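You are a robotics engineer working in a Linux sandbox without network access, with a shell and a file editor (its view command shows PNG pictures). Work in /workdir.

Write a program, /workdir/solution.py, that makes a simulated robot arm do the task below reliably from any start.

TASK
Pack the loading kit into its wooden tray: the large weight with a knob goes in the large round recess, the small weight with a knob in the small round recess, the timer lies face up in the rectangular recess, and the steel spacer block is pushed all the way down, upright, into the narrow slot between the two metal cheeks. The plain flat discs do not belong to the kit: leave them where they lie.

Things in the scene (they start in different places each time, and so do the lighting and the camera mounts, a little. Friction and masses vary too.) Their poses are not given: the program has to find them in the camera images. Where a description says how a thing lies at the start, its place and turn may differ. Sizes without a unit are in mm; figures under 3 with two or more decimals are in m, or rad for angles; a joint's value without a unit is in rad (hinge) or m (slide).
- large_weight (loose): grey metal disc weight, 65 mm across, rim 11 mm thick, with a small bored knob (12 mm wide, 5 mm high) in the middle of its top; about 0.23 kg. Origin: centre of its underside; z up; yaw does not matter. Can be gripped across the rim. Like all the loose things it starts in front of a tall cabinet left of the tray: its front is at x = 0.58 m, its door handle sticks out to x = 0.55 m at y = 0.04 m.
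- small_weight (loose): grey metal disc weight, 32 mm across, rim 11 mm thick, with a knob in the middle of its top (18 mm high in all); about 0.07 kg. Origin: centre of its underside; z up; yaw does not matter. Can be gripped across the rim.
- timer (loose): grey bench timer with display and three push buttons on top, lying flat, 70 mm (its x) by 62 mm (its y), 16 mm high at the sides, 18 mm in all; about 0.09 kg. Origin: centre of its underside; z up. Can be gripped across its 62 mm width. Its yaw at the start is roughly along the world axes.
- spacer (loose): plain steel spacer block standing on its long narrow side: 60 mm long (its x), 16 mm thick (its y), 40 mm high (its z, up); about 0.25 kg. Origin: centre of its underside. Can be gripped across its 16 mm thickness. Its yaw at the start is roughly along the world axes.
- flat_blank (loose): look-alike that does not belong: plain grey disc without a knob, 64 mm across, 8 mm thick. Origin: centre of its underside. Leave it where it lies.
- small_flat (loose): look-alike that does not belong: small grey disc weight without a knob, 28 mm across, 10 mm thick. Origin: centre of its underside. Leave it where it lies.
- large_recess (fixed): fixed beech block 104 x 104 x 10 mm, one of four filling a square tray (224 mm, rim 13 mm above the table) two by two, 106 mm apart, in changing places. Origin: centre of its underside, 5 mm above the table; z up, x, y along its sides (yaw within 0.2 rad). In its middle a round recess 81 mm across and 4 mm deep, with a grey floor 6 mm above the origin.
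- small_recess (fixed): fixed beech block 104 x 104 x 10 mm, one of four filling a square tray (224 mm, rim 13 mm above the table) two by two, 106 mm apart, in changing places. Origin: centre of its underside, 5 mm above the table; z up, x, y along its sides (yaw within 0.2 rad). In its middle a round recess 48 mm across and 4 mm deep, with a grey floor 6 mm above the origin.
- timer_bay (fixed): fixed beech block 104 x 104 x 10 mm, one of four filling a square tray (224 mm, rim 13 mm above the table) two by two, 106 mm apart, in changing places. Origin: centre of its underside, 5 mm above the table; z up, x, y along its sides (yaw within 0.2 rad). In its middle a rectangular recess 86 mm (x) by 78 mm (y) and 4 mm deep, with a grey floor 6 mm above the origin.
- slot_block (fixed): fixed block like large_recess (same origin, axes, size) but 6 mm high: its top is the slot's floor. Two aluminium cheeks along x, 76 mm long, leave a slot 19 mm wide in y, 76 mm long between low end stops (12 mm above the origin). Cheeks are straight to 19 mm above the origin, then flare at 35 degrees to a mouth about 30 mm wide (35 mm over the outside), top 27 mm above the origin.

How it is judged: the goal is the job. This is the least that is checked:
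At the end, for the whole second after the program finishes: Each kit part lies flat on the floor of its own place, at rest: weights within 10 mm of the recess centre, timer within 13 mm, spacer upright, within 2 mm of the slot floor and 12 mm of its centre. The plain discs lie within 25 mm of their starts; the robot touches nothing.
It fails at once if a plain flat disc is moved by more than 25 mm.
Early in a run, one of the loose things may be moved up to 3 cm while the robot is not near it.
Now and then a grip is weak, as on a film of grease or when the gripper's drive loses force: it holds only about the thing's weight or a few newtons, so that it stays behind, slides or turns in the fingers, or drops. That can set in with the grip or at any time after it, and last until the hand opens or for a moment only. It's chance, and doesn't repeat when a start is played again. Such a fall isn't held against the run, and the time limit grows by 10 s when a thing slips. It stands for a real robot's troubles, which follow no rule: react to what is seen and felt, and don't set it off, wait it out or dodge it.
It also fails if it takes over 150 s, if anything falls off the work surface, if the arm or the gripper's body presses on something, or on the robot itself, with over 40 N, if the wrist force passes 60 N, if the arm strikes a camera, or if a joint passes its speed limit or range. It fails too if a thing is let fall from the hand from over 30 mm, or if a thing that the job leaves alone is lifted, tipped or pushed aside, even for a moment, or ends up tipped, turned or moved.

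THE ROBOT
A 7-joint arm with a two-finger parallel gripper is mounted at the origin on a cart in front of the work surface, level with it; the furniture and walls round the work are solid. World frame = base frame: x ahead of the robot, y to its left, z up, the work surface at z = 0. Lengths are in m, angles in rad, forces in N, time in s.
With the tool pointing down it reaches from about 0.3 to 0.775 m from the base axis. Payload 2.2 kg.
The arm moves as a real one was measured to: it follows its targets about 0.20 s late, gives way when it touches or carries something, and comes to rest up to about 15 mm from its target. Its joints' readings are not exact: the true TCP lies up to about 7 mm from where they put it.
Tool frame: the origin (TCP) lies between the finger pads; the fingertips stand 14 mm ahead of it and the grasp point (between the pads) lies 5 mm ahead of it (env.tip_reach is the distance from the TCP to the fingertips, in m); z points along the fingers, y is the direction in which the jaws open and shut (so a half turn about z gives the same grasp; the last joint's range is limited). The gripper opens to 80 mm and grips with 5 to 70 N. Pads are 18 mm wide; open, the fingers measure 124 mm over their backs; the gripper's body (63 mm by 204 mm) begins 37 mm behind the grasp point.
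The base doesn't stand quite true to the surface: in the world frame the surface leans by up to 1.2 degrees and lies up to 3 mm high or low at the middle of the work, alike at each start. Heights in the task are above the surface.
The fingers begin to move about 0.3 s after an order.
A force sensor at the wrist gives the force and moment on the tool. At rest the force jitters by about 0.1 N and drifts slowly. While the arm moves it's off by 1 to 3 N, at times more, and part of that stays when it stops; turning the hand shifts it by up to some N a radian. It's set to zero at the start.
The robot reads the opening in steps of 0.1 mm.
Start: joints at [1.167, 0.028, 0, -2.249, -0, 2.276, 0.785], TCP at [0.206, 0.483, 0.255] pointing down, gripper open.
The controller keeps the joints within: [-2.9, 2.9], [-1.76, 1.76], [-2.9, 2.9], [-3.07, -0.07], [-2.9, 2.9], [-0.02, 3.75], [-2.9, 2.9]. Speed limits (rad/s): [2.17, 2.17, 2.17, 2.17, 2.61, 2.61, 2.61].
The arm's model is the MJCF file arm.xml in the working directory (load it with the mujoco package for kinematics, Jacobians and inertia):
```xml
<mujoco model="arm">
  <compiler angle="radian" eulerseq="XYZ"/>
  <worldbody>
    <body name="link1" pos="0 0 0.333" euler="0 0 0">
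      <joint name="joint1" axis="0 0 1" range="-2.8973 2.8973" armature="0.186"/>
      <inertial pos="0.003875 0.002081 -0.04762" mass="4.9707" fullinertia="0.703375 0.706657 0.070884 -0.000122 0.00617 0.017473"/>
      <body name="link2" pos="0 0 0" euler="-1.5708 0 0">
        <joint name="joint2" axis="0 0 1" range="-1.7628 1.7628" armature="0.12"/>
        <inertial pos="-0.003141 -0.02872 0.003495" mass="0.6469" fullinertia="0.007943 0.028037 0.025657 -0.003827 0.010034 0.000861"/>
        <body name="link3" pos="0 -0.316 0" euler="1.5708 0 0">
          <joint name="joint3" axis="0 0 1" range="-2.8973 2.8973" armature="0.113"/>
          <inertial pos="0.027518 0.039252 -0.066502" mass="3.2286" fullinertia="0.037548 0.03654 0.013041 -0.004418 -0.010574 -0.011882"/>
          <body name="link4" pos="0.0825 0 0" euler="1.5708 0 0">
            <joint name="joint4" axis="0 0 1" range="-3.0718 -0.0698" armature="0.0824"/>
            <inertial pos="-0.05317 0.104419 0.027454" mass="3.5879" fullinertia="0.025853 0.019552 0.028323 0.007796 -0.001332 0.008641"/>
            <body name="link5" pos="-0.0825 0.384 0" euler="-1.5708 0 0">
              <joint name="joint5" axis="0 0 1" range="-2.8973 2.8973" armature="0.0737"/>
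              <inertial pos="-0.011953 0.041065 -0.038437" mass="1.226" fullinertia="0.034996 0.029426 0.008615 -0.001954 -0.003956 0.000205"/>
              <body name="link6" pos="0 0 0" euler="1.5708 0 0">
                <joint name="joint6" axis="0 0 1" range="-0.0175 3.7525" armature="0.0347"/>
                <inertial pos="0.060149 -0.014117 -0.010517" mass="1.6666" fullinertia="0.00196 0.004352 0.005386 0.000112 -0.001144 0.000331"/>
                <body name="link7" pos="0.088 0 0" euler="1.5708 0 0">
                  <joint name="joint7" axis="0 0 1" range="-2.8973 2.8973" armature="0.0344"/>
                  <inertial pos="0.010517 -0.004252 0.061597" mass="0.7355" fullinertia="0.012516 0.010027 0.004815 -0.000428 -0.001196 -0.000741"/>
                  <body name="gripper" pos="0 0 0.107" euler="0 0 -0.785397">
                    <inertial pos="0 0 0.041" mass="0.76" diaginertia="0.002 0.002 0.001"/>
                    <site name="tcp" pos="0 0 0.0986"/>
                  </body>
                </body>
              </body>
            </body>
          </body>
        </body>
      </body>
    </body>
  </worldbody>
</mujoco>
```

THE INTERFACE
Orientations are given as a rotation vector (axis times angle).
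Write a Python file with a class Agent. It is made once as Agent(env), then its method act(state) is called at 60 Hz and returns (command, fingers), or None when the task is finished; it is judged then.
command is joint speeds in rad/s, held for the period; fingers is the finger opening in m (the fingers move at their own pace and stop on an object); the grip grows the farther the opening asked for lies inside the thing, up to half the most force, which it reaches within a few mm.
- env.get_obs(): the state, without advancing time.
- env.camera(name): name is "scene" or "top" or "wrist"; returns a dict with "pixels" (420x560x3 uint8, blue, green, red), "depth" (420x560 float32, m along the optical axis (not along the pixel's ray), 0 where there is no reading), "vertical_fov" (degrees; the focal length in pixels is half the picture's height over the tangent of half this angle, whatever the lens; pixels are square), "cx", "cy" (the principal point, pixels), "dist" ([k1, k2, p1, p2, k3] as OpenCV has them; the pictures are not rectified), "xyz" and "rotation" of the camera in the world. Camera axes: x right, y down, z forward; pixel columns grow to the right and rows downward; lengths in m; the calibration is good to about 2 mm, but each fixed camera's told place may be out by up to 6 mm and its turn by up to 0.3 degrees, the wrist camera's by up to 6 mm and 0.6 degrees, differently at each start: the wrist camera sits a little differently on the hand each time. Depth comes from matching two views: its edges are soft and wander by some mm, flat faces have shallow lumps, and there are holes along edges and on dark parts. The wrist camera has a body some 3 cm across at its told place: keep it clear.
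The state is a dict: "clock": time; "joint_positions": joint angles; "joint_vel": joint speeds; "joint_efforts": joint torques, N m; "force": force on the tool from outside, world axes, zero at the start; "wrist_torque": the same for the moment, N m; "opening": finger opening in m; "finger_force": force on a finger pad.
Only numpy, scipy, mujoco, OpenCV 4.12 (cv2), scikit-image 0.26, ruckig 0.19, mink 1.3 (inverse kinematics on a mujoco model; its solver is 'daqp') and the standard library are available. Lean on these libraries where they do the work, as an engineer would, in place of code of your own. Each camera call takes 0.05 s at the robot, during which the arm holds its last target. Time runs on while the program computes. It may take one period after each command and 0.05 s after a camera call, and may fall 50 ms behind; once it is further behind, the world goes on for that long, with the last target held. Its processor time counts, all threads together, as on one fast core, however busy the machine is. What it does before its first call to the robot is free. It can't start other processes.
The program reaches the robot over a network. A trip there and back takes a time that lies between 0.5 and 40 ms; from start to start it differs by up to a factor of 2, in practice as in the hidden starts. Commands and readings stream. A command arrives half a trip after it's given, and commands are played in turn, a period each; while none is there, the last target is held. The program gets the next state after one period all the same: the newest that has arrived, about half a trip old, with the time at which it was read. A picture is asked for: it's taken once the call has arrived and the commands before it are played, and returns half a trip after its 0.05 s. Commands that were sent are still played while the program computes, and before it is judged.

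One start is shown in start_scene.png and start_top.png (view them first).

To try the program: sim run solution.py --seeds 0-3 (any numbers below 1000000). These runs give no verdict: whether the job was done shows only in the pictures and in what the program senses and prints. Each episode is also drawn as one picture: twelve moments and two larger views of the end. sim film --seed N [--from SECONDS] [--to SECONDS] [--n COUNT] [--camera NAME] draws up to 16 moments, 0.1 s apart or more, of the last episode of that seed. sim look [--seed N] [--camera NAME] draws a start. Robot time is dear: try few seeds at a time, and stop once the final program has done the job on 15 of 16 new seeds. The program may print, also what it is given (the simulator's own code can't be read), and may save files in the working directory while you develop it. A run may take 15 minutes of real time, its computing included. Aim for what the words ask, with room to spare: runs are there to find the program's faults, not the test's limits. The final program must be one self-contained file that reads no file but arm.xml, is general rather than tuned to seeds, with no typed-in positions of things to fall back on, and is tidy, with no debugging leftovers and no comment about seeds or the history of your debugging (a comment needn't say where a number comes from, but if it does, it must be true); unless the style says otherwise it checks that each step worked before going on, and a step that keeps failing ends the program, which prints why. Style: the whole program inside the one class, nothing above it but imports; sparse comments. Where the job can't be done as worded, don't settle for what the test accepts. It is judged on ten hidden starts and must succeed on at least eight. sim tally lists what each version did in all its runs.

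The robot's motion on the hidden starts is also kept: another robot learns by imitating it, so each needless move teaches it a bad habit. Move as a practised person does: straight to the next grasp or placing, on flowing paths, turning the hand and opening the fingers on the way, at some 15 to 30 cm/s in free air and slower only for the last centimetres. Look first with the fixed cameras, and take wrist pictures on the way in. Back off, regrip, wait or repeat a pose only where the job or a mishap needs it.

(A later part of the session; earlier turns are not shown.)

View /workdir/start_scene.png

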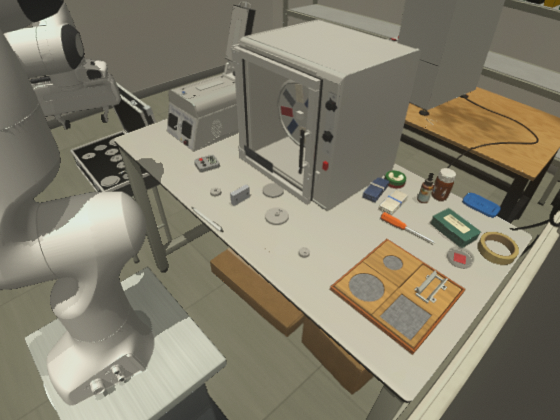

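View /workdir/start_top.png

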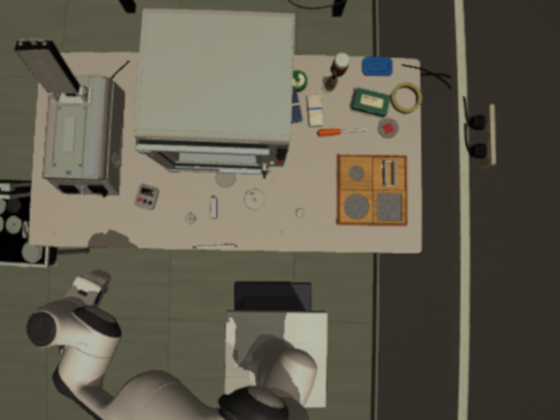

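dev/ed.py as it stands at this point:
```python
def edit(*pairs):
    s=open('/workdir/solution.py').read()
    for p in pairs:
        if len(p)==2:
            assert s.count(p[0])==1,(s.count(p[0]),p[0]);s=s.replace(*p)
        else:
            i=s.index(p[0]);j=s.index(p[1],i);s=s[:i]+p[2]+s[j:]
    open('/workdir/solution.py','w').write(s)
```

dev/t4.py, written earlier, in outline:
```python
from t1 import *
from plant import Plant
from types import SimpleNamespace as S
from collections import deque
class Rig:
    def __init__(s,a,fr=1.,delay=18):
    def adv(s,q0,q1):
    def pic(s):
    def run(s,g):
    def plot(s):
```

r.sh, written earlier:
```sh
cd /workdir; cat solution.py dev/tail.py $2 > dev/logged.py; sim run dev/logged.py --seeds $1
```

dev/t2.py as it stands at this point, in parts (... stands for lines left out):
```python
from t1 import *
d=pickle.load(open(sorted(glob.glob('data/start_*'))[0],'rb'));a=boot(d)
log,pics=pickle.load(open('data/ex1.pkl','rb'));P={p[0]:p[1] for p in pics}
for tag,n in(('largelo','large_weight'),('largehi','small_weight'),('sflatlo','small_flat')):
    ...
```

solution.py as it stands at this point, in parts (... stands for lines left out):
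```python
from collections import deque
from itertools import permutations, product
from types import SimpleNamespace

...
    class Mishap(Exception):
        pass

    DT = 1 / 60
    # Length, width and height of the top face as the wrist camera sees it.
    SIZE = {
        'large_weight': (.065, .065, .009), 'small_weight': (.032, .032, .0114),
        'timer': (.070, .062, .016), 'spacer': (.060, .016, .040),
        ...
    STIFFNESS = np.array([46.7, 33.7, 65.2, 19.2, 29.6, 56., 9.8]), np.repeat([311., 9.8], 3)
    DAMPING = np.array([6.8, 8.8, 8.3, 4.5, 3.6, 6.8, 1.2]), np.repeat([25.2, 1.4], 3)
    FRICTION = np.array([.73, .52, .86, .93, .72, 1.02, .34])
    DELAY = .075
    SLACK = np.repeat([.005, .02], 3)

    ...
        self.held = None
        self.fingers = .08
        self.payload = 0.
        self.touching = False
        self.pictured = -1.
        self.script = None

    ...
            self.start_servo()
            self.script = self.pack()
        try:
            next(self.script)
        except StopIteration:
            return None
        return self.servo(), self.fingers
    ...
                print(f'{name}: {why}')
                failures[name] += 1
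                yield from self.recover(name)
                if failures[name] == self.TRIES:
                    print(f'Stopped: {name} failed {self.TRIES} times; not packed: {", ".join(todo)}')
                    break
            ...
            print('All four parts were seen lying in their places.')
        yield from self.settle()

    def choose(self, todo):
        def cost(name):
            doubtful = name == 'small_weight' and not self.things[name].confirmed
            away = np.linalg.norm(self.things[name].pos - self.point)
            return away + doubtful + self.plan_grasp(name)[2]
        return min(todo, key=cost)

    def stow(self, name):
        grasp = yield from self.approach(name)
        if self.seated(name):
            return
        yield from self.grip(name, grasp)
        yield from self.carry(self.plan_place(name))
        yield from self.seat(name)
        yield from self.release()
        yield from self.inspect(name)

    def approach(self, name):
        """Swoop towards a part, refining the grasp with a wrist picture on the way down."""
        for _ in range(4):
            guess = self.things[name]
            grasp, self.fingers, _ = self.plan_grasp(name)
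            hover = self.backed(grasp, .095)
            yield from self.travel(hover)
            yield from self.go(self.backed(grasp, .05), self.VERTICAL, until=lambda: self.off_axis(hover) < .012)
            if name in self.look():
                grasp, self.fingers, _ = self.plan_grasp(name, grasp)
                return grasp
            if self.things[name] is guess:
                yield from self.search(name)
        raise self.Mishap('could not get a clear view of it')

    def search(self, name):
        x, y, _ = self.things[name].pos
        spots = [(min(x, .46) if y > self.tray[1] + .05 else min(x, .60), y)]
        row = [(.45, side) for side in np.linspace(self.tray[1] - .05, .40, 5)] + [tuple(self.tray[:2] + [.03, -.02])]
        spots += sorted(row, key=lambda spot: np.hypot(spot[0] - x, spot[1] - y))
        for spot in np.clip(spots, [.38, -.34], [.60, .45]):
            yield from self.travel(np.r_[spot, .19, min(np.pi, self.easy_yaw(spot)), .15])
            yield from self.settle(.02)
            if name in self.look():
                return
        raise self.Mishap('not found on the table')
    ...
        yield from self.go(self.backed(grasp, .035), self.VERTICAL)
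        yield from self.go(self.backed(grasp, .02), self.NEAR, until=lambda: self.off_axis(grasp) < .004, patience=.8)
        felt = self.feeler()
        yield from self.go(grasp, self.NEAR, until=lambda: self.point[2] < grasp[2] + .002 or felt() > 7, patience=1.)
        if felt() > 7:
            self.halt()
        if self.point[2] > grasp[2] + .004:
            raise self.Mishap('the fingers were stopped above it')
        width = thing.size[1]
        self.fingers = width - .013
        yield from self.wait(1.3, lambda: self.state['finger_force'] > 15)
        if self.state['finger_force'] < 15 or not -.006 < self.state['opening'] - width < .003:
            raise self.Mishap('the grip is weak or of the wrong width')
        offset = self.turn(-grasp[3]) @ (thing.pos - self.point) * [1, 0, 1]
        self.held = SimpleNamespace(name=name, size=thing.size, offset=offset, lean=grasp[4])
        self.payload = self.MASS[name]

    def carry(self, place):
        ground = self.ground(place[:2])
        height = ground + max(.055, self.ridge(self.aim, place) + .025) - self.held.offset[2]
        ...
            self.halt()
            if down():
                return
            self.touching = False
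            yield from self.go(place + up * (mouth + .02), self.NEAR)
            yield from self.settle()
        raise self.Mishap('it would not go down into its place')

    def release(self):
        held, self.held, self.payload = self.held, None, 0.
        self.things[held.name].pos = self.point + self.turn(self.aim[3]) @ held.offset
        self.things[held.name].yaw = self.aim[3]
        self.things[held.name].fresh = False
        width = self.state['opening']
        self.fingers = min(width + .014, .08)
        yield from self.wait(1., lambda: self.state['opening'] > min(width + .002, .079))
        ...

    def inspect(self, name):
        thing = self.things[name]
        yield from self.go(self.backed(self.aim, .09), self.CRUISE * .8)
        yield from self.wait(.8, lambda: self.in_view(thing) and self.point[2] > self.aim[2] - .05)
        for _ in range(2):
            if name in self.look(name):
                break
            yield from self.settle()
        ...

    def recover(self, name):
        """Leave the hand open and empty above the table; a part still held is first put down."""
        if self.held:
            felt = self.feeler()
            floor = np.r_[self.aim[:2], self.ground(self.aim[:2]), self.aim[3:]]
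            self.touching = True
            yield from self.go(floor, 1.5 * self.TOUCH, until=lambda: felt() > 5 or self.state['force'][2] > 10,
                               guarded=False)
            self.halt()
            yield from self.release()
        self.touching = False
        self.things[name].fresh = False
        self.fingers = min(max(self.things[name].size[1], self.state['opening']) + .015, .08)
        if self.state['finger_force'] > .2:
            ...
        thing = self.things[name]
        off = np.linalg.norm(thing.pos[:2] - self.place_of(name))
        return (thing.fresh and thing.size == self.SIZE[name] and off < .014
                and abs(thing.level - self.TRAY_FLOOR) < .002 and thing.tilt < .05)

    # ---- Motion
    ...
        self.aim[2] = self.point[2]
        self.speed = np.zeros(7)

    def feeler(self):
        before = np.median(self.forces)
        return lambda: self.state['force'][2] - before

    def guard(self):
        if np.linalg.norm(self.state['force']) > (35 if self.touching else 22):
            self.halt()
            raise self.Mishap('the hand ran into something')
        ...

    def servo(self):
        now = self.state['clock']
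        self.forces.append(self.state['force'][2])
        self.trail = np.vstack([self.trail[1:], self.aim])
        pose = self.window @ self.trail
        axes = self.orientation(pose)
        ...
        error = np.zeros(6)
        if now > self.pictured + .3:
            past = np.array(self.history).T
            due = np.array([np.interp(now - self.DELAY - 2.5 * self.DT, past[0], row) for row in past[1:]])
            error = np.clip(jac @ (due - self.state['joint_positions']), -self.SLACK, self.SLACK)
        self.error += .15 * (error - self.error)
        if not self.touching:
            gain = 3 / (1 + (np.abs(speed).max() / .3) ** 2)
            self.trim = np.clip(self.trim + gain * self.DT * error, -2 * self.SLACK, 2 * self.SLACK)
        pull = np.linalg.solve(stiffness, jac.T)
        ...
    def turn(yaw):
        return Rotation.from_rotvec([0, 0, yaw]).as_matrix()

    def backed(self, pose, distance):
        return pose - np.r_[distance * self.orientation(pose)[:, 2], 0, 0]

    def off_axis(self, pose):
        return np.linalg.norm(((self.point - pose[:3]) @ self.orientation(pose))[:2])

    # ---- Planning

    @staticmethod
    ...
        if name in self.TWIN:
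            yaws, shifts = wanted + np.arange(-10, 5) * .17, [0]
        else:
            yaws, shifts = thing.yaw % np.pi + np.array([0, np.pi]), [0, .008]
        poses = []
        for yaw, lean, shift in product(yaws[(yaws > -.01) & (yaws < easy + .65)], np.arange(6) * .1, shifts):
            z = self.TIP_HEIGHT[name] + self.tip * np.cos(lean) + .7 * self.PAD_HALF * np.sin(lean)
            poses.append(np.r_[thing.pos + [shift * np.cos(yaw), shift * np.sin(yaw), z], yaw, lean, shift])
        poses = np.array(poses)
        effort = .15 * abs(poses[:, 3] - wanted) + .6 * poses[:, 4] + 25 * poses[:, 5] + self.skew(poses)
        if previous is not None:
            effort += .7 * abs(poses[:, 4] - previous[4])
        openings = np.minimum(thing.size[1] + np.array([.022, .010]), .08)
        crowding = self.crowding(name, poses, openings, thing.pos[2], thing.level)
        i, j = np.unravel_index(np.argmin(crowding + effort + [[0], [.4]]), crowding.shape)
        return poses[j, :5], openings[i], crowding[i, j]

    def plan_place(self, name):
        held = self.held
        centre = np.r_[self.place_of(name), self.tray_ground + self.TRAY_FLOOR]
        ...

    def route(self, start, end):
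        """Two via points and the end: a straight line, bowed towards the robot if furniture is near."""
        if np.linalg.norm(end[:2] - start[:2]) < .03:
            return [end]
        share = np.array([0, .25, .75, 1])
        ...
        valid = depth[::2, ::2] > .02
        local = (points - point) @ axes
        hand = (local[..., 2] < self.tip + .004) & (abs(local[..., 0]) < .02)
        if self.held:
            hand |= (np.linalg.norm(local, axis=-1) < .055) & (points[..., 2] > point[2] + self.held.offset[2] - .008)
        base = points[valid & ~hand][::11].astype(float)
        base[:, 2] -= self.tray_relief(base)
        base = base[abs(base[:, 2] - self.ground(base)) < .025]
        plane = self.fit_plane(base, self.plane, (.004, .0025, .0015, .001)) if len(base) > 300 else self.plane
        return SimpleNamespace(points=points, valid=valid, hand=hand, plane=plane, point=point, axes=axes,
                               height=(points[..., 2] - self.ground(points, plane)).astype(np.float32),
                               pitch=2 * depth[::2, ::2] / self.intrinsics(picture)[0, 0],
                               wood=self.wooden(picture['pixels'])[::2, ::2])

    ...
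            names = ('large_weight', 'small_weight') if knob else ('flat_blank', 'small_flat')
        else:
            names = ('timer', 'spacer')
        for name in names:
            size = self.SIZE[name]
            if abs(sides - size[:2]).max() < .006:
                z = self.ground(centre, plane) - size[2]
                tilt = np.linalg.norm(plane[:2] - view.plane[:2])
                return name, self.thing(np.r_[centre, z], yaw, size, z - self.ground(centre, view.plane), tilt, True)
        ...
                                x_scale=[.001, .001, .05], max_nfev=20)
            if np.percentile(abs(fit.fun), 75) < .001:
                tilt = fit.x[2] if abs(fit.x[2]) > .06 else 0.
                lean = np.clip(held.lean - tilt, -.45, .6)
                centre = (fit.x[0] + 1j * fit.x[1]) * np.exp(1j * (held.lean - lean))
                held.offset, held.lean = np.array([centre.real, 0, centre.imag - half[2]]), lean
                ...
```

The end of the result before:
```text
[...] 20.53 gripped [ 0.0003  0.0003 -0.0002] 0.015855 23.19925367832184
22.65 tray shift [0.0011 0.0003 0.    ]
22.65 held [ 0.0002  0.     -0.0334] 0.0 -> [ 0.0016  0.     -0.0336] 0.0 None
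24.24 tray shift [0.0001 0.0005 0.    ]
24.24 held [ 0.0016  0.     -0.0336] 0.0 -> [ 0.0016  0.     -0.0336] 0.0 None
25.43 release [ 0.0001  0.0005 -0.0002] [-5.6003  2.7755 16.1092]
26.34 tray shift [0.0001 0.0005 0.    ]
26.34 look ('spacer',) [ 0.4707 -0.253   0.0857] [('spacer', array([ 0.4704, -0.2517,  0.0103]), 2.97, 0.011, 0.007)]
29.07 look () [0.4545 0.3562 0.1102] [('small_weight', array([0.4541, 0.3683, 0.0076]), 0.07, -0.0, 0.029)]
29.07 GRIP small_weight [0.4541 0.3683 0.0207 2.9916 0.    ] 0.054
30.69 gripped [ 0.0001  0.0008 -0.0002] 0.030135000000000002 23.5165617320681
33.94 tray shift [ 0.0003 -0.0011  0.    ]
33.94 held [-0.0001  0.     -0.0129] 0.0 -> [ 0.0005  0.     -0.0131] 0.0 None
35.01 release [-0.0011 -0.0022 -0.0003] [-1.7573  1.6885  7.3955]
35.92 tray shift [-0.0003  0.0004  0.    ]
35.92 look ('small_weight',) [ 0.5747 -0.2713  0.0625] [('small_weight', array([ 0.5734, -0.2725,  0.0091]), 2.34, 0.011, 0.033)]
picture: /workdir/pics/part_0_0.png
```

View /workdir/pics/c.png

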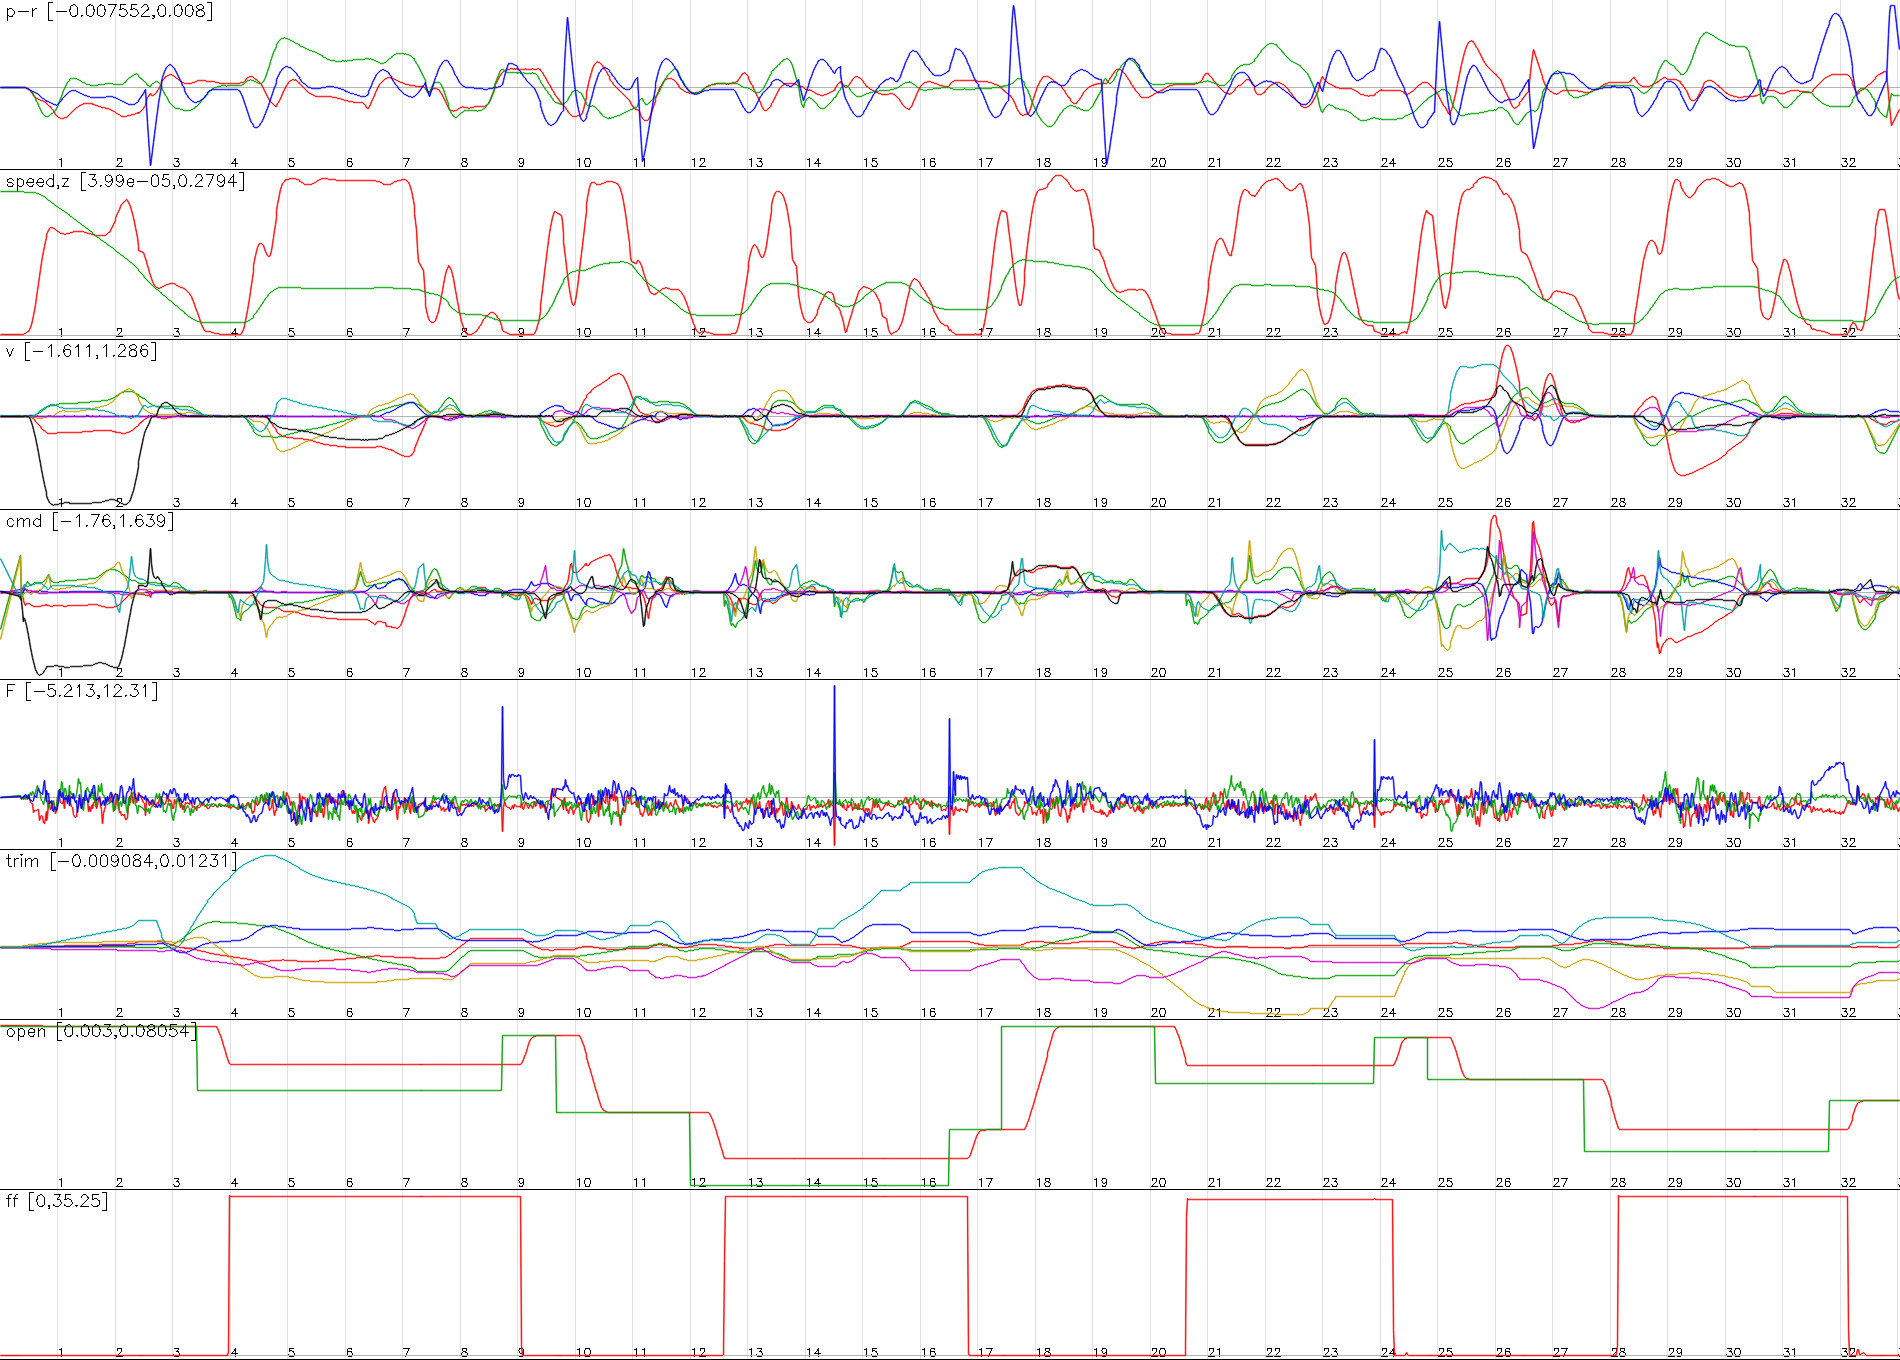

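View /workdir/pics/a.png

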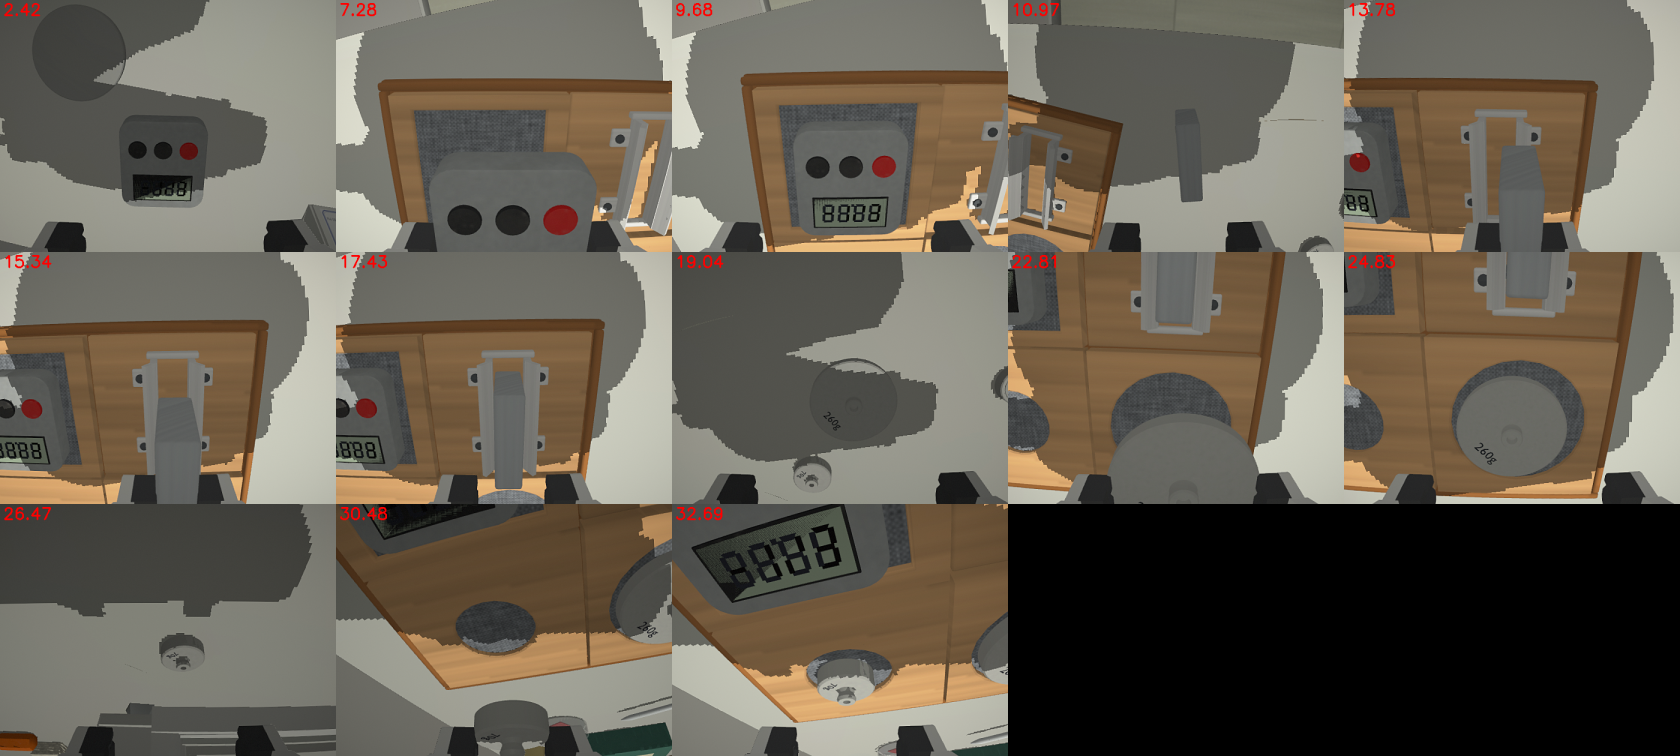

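```bash
cd /workdir; cat > dev/e3.py <<'E'
from ed import edit
edit(
("    DELAY = .075","    DELAY = .128"),("now - self.DELAY - 2.5 * self.DT","now - self.DELAY"),
("    TWIN = {","    FALLEN_SPACER = (.040, .060, .016)\n    TWIN = {"),
("    TRIES = 5\n","    SCOOP = -.87\n    TRIES, DEADLINE = 4, 130\n"),
("                if failures[name] == self.TRIES:","            todo += [","""                if failures[name] == self.TRIES or self.state['clock'] > self.DEADLINE:
                    print(f'Stopped: {name} failed {failures[name]} times; not packed: {", ".join(todo)}')
                    break
"""),
("    def choose(","    def search(",'''    def choose(self, todo):
        """The nearest part with room to be gripped; the tall spacer would be in the way in the tray."""
        def cost(name):
            doubtful = name == 'small_weight' and not self.things[name].confirmed
            away = np.linalg.norm(self.things[name].pos - self.point)
            return away + .7 * doubtful + 1.4 * (name == 'spacer') + self.plan_grasp(name)[2]
        return min(todo, key=cost)

    def stow(self, name):
        for _ in range(4):
            grasp = yield from self.approach(name)
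            if self.seated(name):
                return
            yield from self.grip(name, grasp)
            if self.held.size != self.FALLEN_SPACER:
                break
            yield from self.set_aside()
        else:
            raise self.Mishap('it would not stand up')
        yield from self.carry(self.plan_place(name))
        yield from self.seat(name)
        yield from self.release()
        yield from self.inspect(name)

    def approach(self, name):
        """Swoop towards a part, refining the grasp with a wrist picture on the way down."""
        grasp, self.fingers, _ = self.plan_grasp(name)
        for _ in range(4):
            guess, planned, hover = self.things[name], grasp, self.backed(grasp, .095)
            yield from self.travel(hover)
            yield from self.wait(.6, lambda: self.point[2] > hover[2] - .02)
            yield from self.go(self.backed(grasp, .05), self.VERTICAL, until=lambda: self.off_axis(hover) < .012)
            seen = name in self.look()
            if self.things[name] is guess:
                yield from self.search(name)
            grasp, self.fingers, _ = self.plan_grasp(name, planned if seen else None)
            if seen and (self.seated(name) or (abs(grasp - planned) < [.04, .04, .03, .55, .35]).all()):
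                return grasp
        raise self.Mishap('could not get a clear view of it')

'''),
("        width = thing.size[1]\n","        offset = self.turn(-grasp","        yield from self.squeeze(thing.size[1])\n"),
("    def carry(","    def release(",'''    def squeeze(self, width):
        def on_part():
            return -.007 < self.state['opening'] - width < .001

        for _ in range(2):
            self.fingers = width - .013
            yield from self.wait(1., lambda: on_part() or self.state['finger_force'] > 15)
            yield from self.wait(.25, lambda: on_part() and self.state['finger_force'] > 15)
            if not on_part():
                raise self.Mishap('the fingers did not close across it')
            if self.state['finger_force'] > 15:
                return
            self.fingers = width + .012
            yield from self.wait(1., lambda: self.state['opening'] > width + .008)
        raise self.Mishap('the grip is too weak')

    def carry(self, place):
        height = self.ground(place) + max(.058, self.ridge(self.aim, place) + .025) - self.held.offset[2]
        yield from self.go(self.backed(self.aim, max(height - self.aim[2], .02)), self.VERTICAL)
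        hover = np.r_[place[:2], height, place[3:]]
        yield from self.travel(hover)
        gate = place + self.UP * (.03 if self.held.name == 'spacer' else .02)
        yield from self.go(gate, self.NEAR, until=lambda: np.linalg.norm(self.point[:2] - place[:2]) < .02)

    def seat(self, name):
        for _ in range(3):
            view = self.wrist_view()
            self.locate_place(view, name)
            self.locate_held(view)
            place = self.plan_place(name)
            if abs(place[4] - self.aim[4]) > .1:
                yield from self.go(place + self.UP * .04, self.NEAR)
            if (yield from self.lower(place, .022 if name == 'spacer' else .010)):
                return
            yield from self.go(place + self.UP * .045, self.NEAR)
            yield from self.settle()
        raise self.Mishap('it would not go down into its place')

    def lower(self, place, mouth):
        """Line the held part up above a pose and lower it until it is felt to rest; true if it is down."""
        def down():
            return self.point[2] < place[2] + .003

        yield from self.go(place + self.UP * mouth, self.NEAR * 1.4)
        yield from self.wait(.8, lambda: np.linalg.norm(self.point[:2] - place[:2]) < .005)
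        felt = self.feeler()
        self.touching = True
        yield from self.go(place + self.UP * .005, self.NEAR * .7, until=lambda: felt(6) > 12, patience=0)
        yield from self.go(place - self.UP * .008, self.TOUCH, patience=.5,
                           until=lambda: felt(2) > 3.5 if down() else felt(6) > 12)
        self.halt()
        self.touching = down()
        return self.touching

    def set_aside(self):
        """Put the held part on a clear patch of table, standing a scooped-up spacer upright."""
        held = self.held
        if held.lean == self.SCOOP:
            x, _, z = held.offset + [0, 0, held.size[2] / 2]
            held.size, held.lean = held.size[::-1], held.lean + np.pi / 2
            held.offset = np.array([z, 0, -x - held.size[2] / 2])
        spot = self.plan_spot()
        yield from self.carry(spot)
        yield from self.lower(spot, .012)
        yield from self.release()
        if held.size == self.FALLEN_SPACER[::-1]:
            self.things[held.name] = self.thing(self.things[held.name].pos, spot[3] + np.pi / 2, self.SIZE[held.name])
        yield from self.go(self.backed(self.aim, .08), self.VERTICAL)

'''),
("        self.things[held.name].pos = self.point + self","        width = self.state","""        pos = self.point + self.turn(self.aim[3]) @ held.offset
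        self.things[held.name] = self.thing(pos, self.aim[3], held.size)
        self.things[held.name].confirmed = True
"""),
("        yield from self.go(self.backed(self.aim, .09), self.CRUISE","        for _ in range(2):\n            if name in self.look(name)",
"""        clear = self.point[2] + .035
        yield from self.go(self.backed(self.aim, .10), self.VERTICAL, patience=.5,
                           until=lambda: self.in_view(thing) and self.point[2] > clear)
"""),
("        if self.held:\n            felt = self.feeler()","        self.touching = False\n        self.things[name].fresh","""        if self.held:
            with suppress(self.Mishap):
                yield from self.go(self.aim + self.UP * .03, self.NEAR, guarded=False)
                yield from self.set_aside()
        if self.held:
            floor = np.r_[self.aim[:2], self.ground(self.aim), self.aim[3:]]
            yield from self.go(floor, self.TOUCH, until=lambda: self.state['force'][2] > 4, guarded=False)
            self.halt()
            yield from self.release()
"""),
("from itertools","from contextlib import suppress\nfrom itertools"),
("    DT = 1 / 60\n","    DT = 1 / 60\n    UP = np.array([0, 0, 1., 0, 0])\n"),
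("< .002 and thing.tilt < .05)","< .0015 and thing.tilt * thing.size[0] < .0025)"),
("    def feeler(","    def guard(",'''    def feeler(self):
        """A function giving the rise in upward force from now on that has lasted some readings."""
        before = np.median(self.forces)
        return lambda readings: min(list(self.forces)[-readings:]) - before

'''),
("or felt() > 7, patience=1.)\n        if felt() > 7:","or felt(2) > 6, patience=1.)\n        if felt(2) > 6:"),
("        self.forces.append(self.state['force'][2])\n",""),
("        try:\n            next(self.script)","        self.forces.append(state['force'][2])\n        try:\n            next(self.script)"),
("        if not self.touching:\n            gain","        pull =","""        gain = 4 / (1 + (np.abs(speed).max() / .5) ** 2 + (jac @ speed / self.SLACK / 10) ** 2)
        gain[2] *= not self.touching
        self.trim = np.clip(self.trim + gain * self.DT * error, -2 * self.SLACK, 2 * self.SLACK)
"""),
("    def backed(","    # ---- Planning",'''    def way_out(self, pose):
        """Back along the fingers, but never leaning away from the camera."""
        return -self.orientation(np.r_[pose[:4], max(pose[4], 0)])[:, 2]

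    def backed(self, pose, distance):
        return pose + np.r_[distance * self.way_out(pose), 0, 0]

    def off_axis(self, pose):
        return np.linalg.norm(np.cross(self.point - pose[:3], self.way_out(pose)))

'''),
("np.array([0, np.pi]), [0, .008]","np.array([0, np.pi]), [0, .008, -.008]"),
("        poses = np.array(poses)\n        effort","        openings = np.min","""        poses = np.array(poses)
        effort = .15 * abs(poses[:, 3] - wanted) + .6 * poses[:, 4] + 25 * abs(poses[:, 5]) + self.skew(poses)
        if previous is not None:
            effort += .7 * abs(poses[:, 4] - previous[4])
        x, y, _ = thing.pos
        if thing.size == self.FALLEN_SPACER and abs(yaws[0] - np.pi / 2) < .3 and .40 < x < .46 and -.2 < y < .36:
            poses, effort = np.vstack([poses, np.r_[self.scoop(thing.pos, yaws[0]), 0]]), np.r_[effort, -1.5]
"""),
("    def plan_place(",'''    def scoop(self, pos, yaw):
        """A grasp across a fallen spacer's ends, leaning so far that a quarter turn stands it up."""
        return np.r_[pos + self.turn(yaw) @ [-.005, 0, .0155], yaw, self.SCOOP]

    def plan_spot(self):
        held = self.held
        room = self.distance_to(self.relief(held.name) > .004)
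        spots = [np.r_[.43, y, self.ground(np.array([.43, y]))] for y in np.arange(-.1, .35, .025)]

        def pose(spot):
            yaw = min(self.aim[3], np.pi) if held.size == self.SIZE[held.name] else np.pi / 2
            return np.r_[spot - self.turn(yaw) @ held.offset, yaw, held.lean]

        def cost(spot):
            poses = [pose(spot)] + [self.scoop(spot, np.pi / 2)] * (held.size == self.FALLEN_SPACER)
            crowding = self.crowding(held.name, np.array(poses), [.08], spot[2], 0.).sum()
            return crowding + 300 * max(.05 - room[tuple(self.cells(spot))], 0) + abs(spot[1] - self.point[1])

        return pose(min(spots, key=cost))

    def plan_place('''),
("        if np.linalg.norm(end[:2] - start[:2]) < .03:","        if np.linalg.norm(end[:2] - start[:2]) < .03 and abs(end[3] - start[3]) < .5:"),
("        return SimpleNamespace(points=points, valid=valid","""        # A false lean of the table shows how the hand is askew, which shifts whatever lies far below it.
        points[..., :2] += (points[..., 2:] - point[2] + self.tip) * np.clip(plane - self.plane, -.04, .04)[:2]
        return SimpleNamespace(points=points, valid=valid"""),
("        for name in names:\n","                z = self.ground(centre, plane)","""        shapes = [(name, self.SIZE[name], yaw) for name in names]
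        for name, size, yaw in shapes + [('spacer', self.FALLEN_SPACER, yaw + np.pi / 2)] * (area > .88 * sides.prod()):
            if abs(sides[::-1] - sorted(size[:2])).max() < .006:
"""),
("np.clip(held.lean - tilt, -.45, .6)","np.clip(held.lean - tilt, -.35, max(held.lean, .35))"),
)
E
python3 dev/e3.py
cat > dev/t5.py <<'E'
from t4 import *
fs=sorted(glob.glob('data/start_*'));d=pickle.load(open(fs[0],'rb'))
for x,y,dy in [(x,y,dy) for y in(-.19,-.05,.1,.22,.35) for x,dy in((.405,-.3),(.405,.3),(.43,0),(.455,-.3),(.455,.3))]:
    a=boot(d);a.things={k:v for k,v in a.things.items() if 'small' in k or k=='spacer'};a.things['small_flat'].confirmed=True;R=Rig(a)
    t=a.things['spacer']=a.thing(np.array([x,y,.003]),np.pi/2+dy,a.FALLEN_SPACER);o=[]
    def err(g): o.append([np.linalg.norm(a.point-g[:3]),Ro.from_matrix(a.orientation(g).T@a.axes).magnitude()])
    def s():
        yield from a.travel(np.r_[x,y,.12,3.,0]);g=a.scoop(t.pos,t.yaw)
        yield from a.travel(a.backed(g,.095));yield from a.go(g,.1);yield from a.wait(.8,lambda:False);err(g)
        a.held=S(name='spacer',size=t.size[::-1],offset=np.array([-.007,0,-.025]),lean=g[4]+np.pi/2);p=a.plan_spot()
        yield from a.carry(p);yield from a.go(p,.07);yield from a.wait(.8,lambda:False);err(p);a.held=None
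        yield from a.go(a.backed(p,.08),.16);g=np.r_[p[:2],.13,np.pi,0];yield from a.travel(g);yield from a.wait(.8,lambda:False);err(g)
    R.run(s());T,p,r,v,c,tr,q=map(np.array,zip(*R.log));r=np.array([np.interp(T-.117,T,k) for k in r.T]).T
    B=[]
    for qq in q[::4]: fk(qq);B.append(dd.xpos[5]+dd.xmat[5].reshape(3,3)@[0,.09,-.03])
    B=np.array(B);print(x,y,dy,np.ravel(o).round(3),'dev',abs(p-r).max().round(3),'v',(abs(v).max(0)/[2.17,2.17,2.17,2.17,2.61,2.61,2.61]).max().round(2),'bulge',(B[:,0].max()+.045).round(2),B[:,2].min().round(2),'q3,5',abs(q[:,[2,4]]).max(0).round(1),q[:,3].min().round(2),q[-1].round(1))
E
export OMP_NUM_THREADS=1 OPENBLAS_NUM_THREADS=1; python3 dev/t5.py
```

```bash
cd /workdir; sh dev/r.sh 5-8
```

```text
0.405 -0.19 -0.3 [0.    0.001 0.    0.    0.008 0.013] dev 0.022 v 0.81 bulge 0.48 0.24 q3,5 [1.2 1.2] -2.92 [-1.4  0.1  1.2 -2.6 -0.2  2.7 -2.4]
0.405 -0.19 0.3 [0.    0.    0.001 0.001 0.008 0.013] dev 0.022 v 0.81 bulge 0.52 0.24 q3,5 [1.1 1.2] -2.92 [-1.4  0.1  1.1 -2.6 -0.2  2.7 -2.4]
0.43 -0.19 0 [0.    0.001 0.    0.001 0.008 0.013] dev 0.022 v 0.81 bulge 0.51 0.24 q3,5 [1.2 1.2] -2.87 [-1.4  0.1  1.2 -2.6 -0.2  2.7 -2.4]
0.455 -0.19 -0.3 [0.    0.001 0.    0.001 0.007 0.012] dev 0.022 v 0.81 bulge 0.52 0.24 q3,5 [1.2 1.2] -2.83 [-1.4  0.1  1.2 -2.6 -0.2  2.7 -2.4]
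0.455 -0.19 0.3 [0.    0.    0.001 0.001 0.008 0.015] dev 0.021 v 0.81 bulge 0.55 0.24 q3,5 [1.1 1.2] -2.83 [-1.3  0.1  1.1 -2.6 -0.2  2.7 -2.4]
0.405 -0.05 -0.3 [0.    0.    0.    0.001 0.007 0.015] dev 0.021 v 0.79 bulge 0.47 0.24 q3,5 [1.1 1.2] -2.84 [-1.3  0.1  1.1 -2.6 -0.2  2.7 -2.3]
0.405 -0.05 0.3 [0.    0.001 0.    0.    0.008 0.019] dev 0.021 v 0.79 bulge 0.52 0.24 q3,5 [1.2 1.2] -2.84 [-1.3  0.1  1.2 -2.6 -0.2  2.7 -2.3]
0.43 -0.05 0 [0.    0.001 0.    0.    0.008 0.018] dev 0.021 v 0.79 bulge 0.51 0.24 q3,5 [1.2 1.2] -2.79 [-1.3  0.1  1.2 -2.6 -0.2  2.7 -2.3]
0.455 -0.05 -0.3 [0.    0.001 0.    0.001 0.007 0.013] dev 0.02 v 0.79 bulge 0.51 0.24 q3,5 [1.1 1.2] -2.74 [-1.3  0.1  1.1 -2.6 -0.2  2.7 -2.3]
0.455 -0.05 0.3 [0.    0.    0.001 0.001 0.007 0.016] dev 0.021 v 0.79 bulge 0.55 0.24 q3,5 [1.1 1.2] -2.74 [-1.3  0.1  1.1 -2.6 -0.2  2.7 -2.3]
0.405 0.1 -0.3 [0.    0.    0.    0.002 0.004 0.007] dev 0.01 v 0.79 bulge 0.48 0.23 q3,5 [0.8 1.7] -2.71 [-0.6  0.1  0.8 -2.6 -0.1  2.7 -2. ]
0.405 0.1 0.3 [0.001 0.001 0.    0.002 0.004 0.005] dev 0.012 v 0.8 bulge 0.52 0.24 q3,5 [0.9 0.9] -2.71 [-0.7  0.1  0.9 -2.6 -0.2  2.6 -2. ]
0.43 0.1 0 [0.    0.001 0.    0.002 0.004 0.006] dev 0.011 v 0.8 bulge 0.52 0.24 q3,5 [0.8 1.2] -2.65 [-0.6  0.1  0.8 -2.6 -0.1  2.7 -2. ]
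0.455 0.1 -0.3 [0.    0.    0.    0.002 0.004 0.008] dev 0.01 v 0.79 bulge 0.52 0.23 q3,5 [0.8 1.6] -2.65 [-0.6  0.1  0.8 -2.6 -0.1  2.7 -2. ]
0.455 0.1 0.3 [0.001 0.001 0.001 0.001 0.004 0.006] dev 0.011 v 0.8 bulge 0.55 0.24 q3,5 [0.9 0.9] -2.65 [-0.7  0.1  0.9 -2.6 -0.2  2.6 -2. ]
0.405 0.22 -0.3 [0.001 0.001 0.    0.001 0.007 0.017] dev 0.01 v 0.76 bulge 0.49 0.23 q3,5 [0.6 2. ] -2.58 [ 0.1  0.2  0.4 -2.4 -0.2  2.6 -1.7]
0.405 0.22 0.3 [0.    0.001 0.001 0.004 0.006 0.017] dev 0.009 v 0.76 bulge 0.51 0.24 q3,5 [0.5 1.1] -2.55 [ 0.1  0.2  0.5 -2.4 -0.2  2.6 -1.7]
0.43 0.22 0 [0.    0.    0.    0.001 0.006 0.015] dev 0.008 v 0.76 bulge 0.52 0.23 q3,5 [0.4 1.5] -2.49 [ 0.1  0.2  0.4 -2.4 -0.2  2.6 -1.7]
0.455 0.22 -0.3 [0.001 0.001 0.    0.001 0.007 0.017] dev 0.01 v 0.76 bulge 0.52 0.23 q3,5 [0.6 1.9] -2.49 [ 0.1  0.2  0.4 -2.4 -0.2  2.6 -1.7]
0.455 0.22 0.3 [0.001 0.001 0.    0.001 0.007 0.016] dev 0.008 v 0.76 bulge 0.55 0.24 q3,5 [0.5 1. ] -2.59 [ 0.1  0.2  0.5 -2.4 -0.2  2.6 -1.7]
0.405 0.35 -0.3 [0.002 0.004 0.    0.001 0.003 0.005] dev 0.026 v 0.85 bulge 0.49 0.22 q3,5 [1.1 2.3] -2.36 [ 0.5  0.3  0.1 -2.2 -0.1  2.5 -1.7]
0.405 0.35 0.3 [0.    0.001 0.    0.004 0.003 0.006] dev 0.004 v 0.74 bulge 0.5 0.24 q3,5 [0.8 1.2] -2.34 [ 0.4  0.3  0.2 -2.2 -0.1  2.5 -1.6]
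0.43 0.35 0 [0.    0.    0.    0.001 0.003 0.005] dev 0.004 v 0.74 bulge 0.52 0.23 q3,5 [0.7 1.6] -2.31 [ 0.5  0.3  0.2 -2.2 -0.1  2.5 -1.6]
0.455 0.35 -0.3 [0.001 0.001 0.    0.001 0.003 0.005] dev 0.014 v 0.76 bulge 0.52 0.23 q3,5 [1.  2.1] -2.33 [ 0.5  0.3  0.1 -2.2 -0.1  2.5 -1.6]
0.455 0.35 0.3 [0.001 0.001 0.    0.003 0.003 0.006] dev 0.004 v 0.74 bulge 0.53 0.24 q3,5 [0.8 1.1] -2.28 [ 0.4  0.3  0.2 -2.2 -0.1  2.5 -1.6]
```

```text
seed 5: ran (2.36 s, 0.16 s of it while the program computed)
  peaks (forces smoothed over 0.04 s; joint_speed as a share of its limit): {'wrist_N': 1.5, 'joint_speed': 0.63}
  printed:
    Traceback (most recent call last):
      File "/workdir/dev/logged.py", line 942, in act
        try: r=super().act(st)
               ~~~~~~~~~~~^^^^
      File "/workdir/dev/logged.py", line 83, in act
        next(self.script)
        ~~~~^^^^^^^^^^^^^
      File "/workdir/dev/logged.py", line 104, in pack
        yield from self.stow(name)
      File "/workdir/dev/logged.py", line 128, in stow
        grasp = yield from self.approach(name)
                ^^^^^^^^^^^^^^^^^^^^^^^^^^^^^^
      File "/workdir/dev/logged.py", line 147, in approach
        yield from self.travel(hover)
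      File "/workdir/dev/logged.py", line 323, in travel
        self.look()
        ~~~~~~~~~^^
      File "/workdir/dev/logged.py", line 953, in look
        r=super().look(*a); s.say('look',a,s.point,[(n,t.pos,round(float(t.yaw),2),round(float(t.level),4),round(float(t.tilt),3)) for n,t in r.items()]); return r
      File "/workdir/dev/logged.py", line 805, in look
        seen = dict(filter(None, (self.identify(view, *face) for face in self.faces(view))))
      File "/workdir/dev/logged.py", line 805, in <genexpr>
        seen = dict(filter(None, (self.identify(view, *face) for face in self.faces(view))))
                                  ~~~~~~~~~~~~~^^^^^^^^^^^^^
      File "/workdir/dev/logged.py", line 847, in identify
        for name, size, yaw in shapes + [('spacer', self.FALLEN_SPACER, yaw + np.pi / 2)] * (area > .88 * sides.prod()):
                                        ~~~~~~~~~~~~~~~~~~~~~~~~~~~~~~~~~~~~~~~~~~~~~~~~~~^~~~~~~~~~~~~~~~~~~~~~~~~~~~~
    TypeError: can't multiply sequence by non-int of type 'numpy.bool'
    
    /workdir/data/run_15684733658.pkl
       large_weight [-178.9  406.8] 0.0 0.0;   small_weight [-73.3 471.4] 0.0 0.0;   timer [  3.1 575. ] 0.0 0.0;   spacer [-115.1  442. ] 0.0 0.0;
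seed 6: ran (3.84 s, 0.17 s of it while the program computed)
  peaks (forces smoothed over 0.04 s; joint_speed as a share of its limit): {'wrist_N': 1.37, 'joint_speed': 0.6}
  printed:
    Traceback (most recent call last):
      File "/workdir/dev/logged.py", line 942, in act
        try: r=super().act(st)
               ~~~~~~~~~~~^^^^
      File "/workdir/dev/logged.py", line 83, in act
        next(self.script)
        ~~~~^^^^^^^^^^^^^
      File "/workdir/dev/logged.py", line 104, in pack
        yield from self.stow(name)
      File "/workdir/dev/logged.py", line 128, in stow
        grasp = yield from self.approach(name)
                ^^^^^^^^^^^^^^^^^^^^^^^^^^^^^^
      File "/workdir/dev/logged.py", line 150, in approach
        seen = name in self.look()
                       ~~~~~~~~~^^
      File "/workdir/dev/logged.py", line 953, in look
        r=super().look(*a); s.say('look',a,s.point,[(n,t.pos,round(float(t.yaw),2),round(float(t.level),4),round(float(t.tilt),3)) for n,t in r.items()]); return r
      File "/workdir/dev/logged.py", line 805, in look
        seen = dict(filter(None, (self.identify(view, *face) for face in self.faces(view))))
      File "/workdir/dev/logged.py", line 805, in <genexpr>
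        seen = dict(filter(None, (self.identify(view, *face) for face in self.faces(view))))
                                  ~~~~~~~~~~~~~^^^^^^^^^^^^^
      File "/workdir/dev/logged.py", line 847, in identify
        for name, size, yaw in shapes + [('spacer', self.FALLEN_SPACER, yaw + np.pi / 2)] * (area > .88 * sides.prod()):
                                        ~~~~~~~~~~~~~~~~~~~~~~~~~~~~~~~~~~~~~~~~~~~~~~~~~~^~~~~~~~~~~~~~~~~~~~~~~~~~~~~
    TypeError: can't multiply sequence by non-int of type 'numpy.bool'
    
    /workdir/data/run_15685563431.pkl
       large_weight [-31.4 327.6] 0.0 0.0;   small_weight [-69.3 502.6] 0.0 0.0;   timer [-80.1 606.9] 0.0 0.0;   spacer [  1.9 131.1] 0.0 0.0;
seed 7: ran (2.74 s, 0.16 s of it while the program computed)
  peaks (forces smoothed over 0.04 s; joint_speed as a share of its limit): {'wrist_N': 2.0, 'joint_speed': 0.61}
  printed:
    Traceback (most recent call last):
      File "/workdir/dev/logged.py", line 942, in act
        try: r=super().act(st)
               ~~~~~~~~~~~^^^^
      File "/workdir/dev/logged.py", line 83, in act
        next(self.script)
        ~~~~^^^^^^^^^^^^^
      File "/workdir/dev/logged.py", line 104, in pack
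        yield from self.stow(name)
      File "/workdir/dev/logged.py", line 128, in stow
        grasp = yield from self.approach(name)
                ^^^^^^^^^^^^^^^^^^^^^^^^^^^^^^
      File "/workdir/dev/logged.py", line 147, in approach
        yield from self.travel(hover)
      File "/workdir/dev/logged.py", line 323, in travel
        self.look()
        ~~~~~~~~~^^
      File "/workdir/dev/logged.py", line 953, in look
        r=super().look(*a); s.say('look',a,s.point,[(n,t.pos,round(float(t.yaw),2),round(float(t.level),4),round(float(t.tilt),3)) for n,t in r.items()]); return r
      File "/workdir/dev/logged.py", line 805, in look
        seen = dict(filter(None, (self.identify(view, *face) for face in self.faces(view))))
      File "/workdir/dev/logged.py", line 805, in <genexpr>
        seen = dict(filter(None, (self.identify(view, *face) for face in self.faces(view))))
                                  ~~~~~~~~~~~~~^^^^^^^^^^^^^
      File "/workdir/dev/logged.py", line 847, in identify
        for name, size, yaw in shapes + [('spacer', self.FALLEN_SPACER, yaw + np.pi / 2)] * (area > .88 * sides.prod()):
                                        ~~~~~~~~~~~~~~~~~~~~~~~~~~~~~~~~~~~~~~~~~~~~~~~~~~^~~~~~~~~~~~~~~~~~~~~~~~~~~~~
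    TypeError: can't multiply sequence by non-int of type 'numpy.bool'
    
    /workdir/data/run_15685235392.pkl
       large_weight [  1.6 326.9] 0.0 0.0;   small_weight [-167.8  524.4] 0.0 0.0;   timer [-117.5  283.9] 0.0 0.0;   spacer [ 41.1 686.3] 0.0 0.0;
seed 8: ran (3.5 s, 0.16 s of it while the program computed)
  peaks (forces smoothed over 0.04 s; joint_speed as a share of its limit): {'wrist_N': 1.22, 'joint_speed': 0.66}
  printed:
    Traceback (most recent call last):
      File "/workdir/dev/logged.py", line 942, in act
        try: r=super().act(st)
               ~~~~~~~~~~~^^^^
      File "/workdir/dev/logged.py", line 83, in act
        next(self.script)
        ~~~~^^^^^^^^^^^^^
      File "/workdir/dev/logged.py", line 104, in pack
        yield from self.stow(name)
      File "/workdir/dev/logged.py", line 128, in stow
        grasp = yield from self.approach(name)
                ^^^^^^^^^^^^^^^^^^^^^^^^^^^^^^
      File "/workdir/dev/logged.py", line 150, in approach
        seen = name in self.look()
                       ~~~~~~~~~^^
      File "/workdir/dev/logged.py", line 953, in look
        r=super().look(*a); s.say('look',a,s.point,[(n,t.pos,round(float(t.yaw),2),round(float(t.level),4),round(float(t.tilt),3)) for n,t in r.items()]); return r
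      File "/workdir/dev/logged.py", line 805, in look
        seen = dict(filter(None, (self.identify(view, *face) for face in self.faces(view))))
      File "/workdir/dev/logged.py", line 805, in <genexpr>
        seen = dict(filter(None, (self.identify(view, *face) for face in self.faces(view))))
                                  ~~~~~~~~~~~~~^^^^^^^^^^^^^
      File "/workdir/dev/logged.py", line 847, in identify
        for name, size, yaw in shapes + [('spacer', self.FALLEN_SPACER, yaw + np.pi / 2)] * (area > .88 * sides.prod()):
                                        ~~~~~~~~~~~~~~~~~~~~~~~~~~~~~~~~~~~~~~~~~~~~~~~~~~^~~~~~~~~~~~~~~~~~~~~~~~~~~~~
    TypeError: can't multiply sequence by non-int of type 'numpy.bool'
    
    /workdir/data/run_15686327380.pkl
       large_weight [-158.1  432.6] 0.0 0.0;   small_weight [ 25.3 576.3] 0.0 0.0;   timer [-122.5  283.6] 0.0 0.0;   spacer [-26.7 460.8] 0.0 0.0;
seed 5 drawn, picture: /workdir/pics/film_18_5.png
seed 6 drawn, picture: /workdir/pics/film_18_6.png
seed 7 drawn, picture: /workdir/pics/film_18_7.png
seed 8 drawn, picture: /workdir/pics/film_18_8.png
4 run
```

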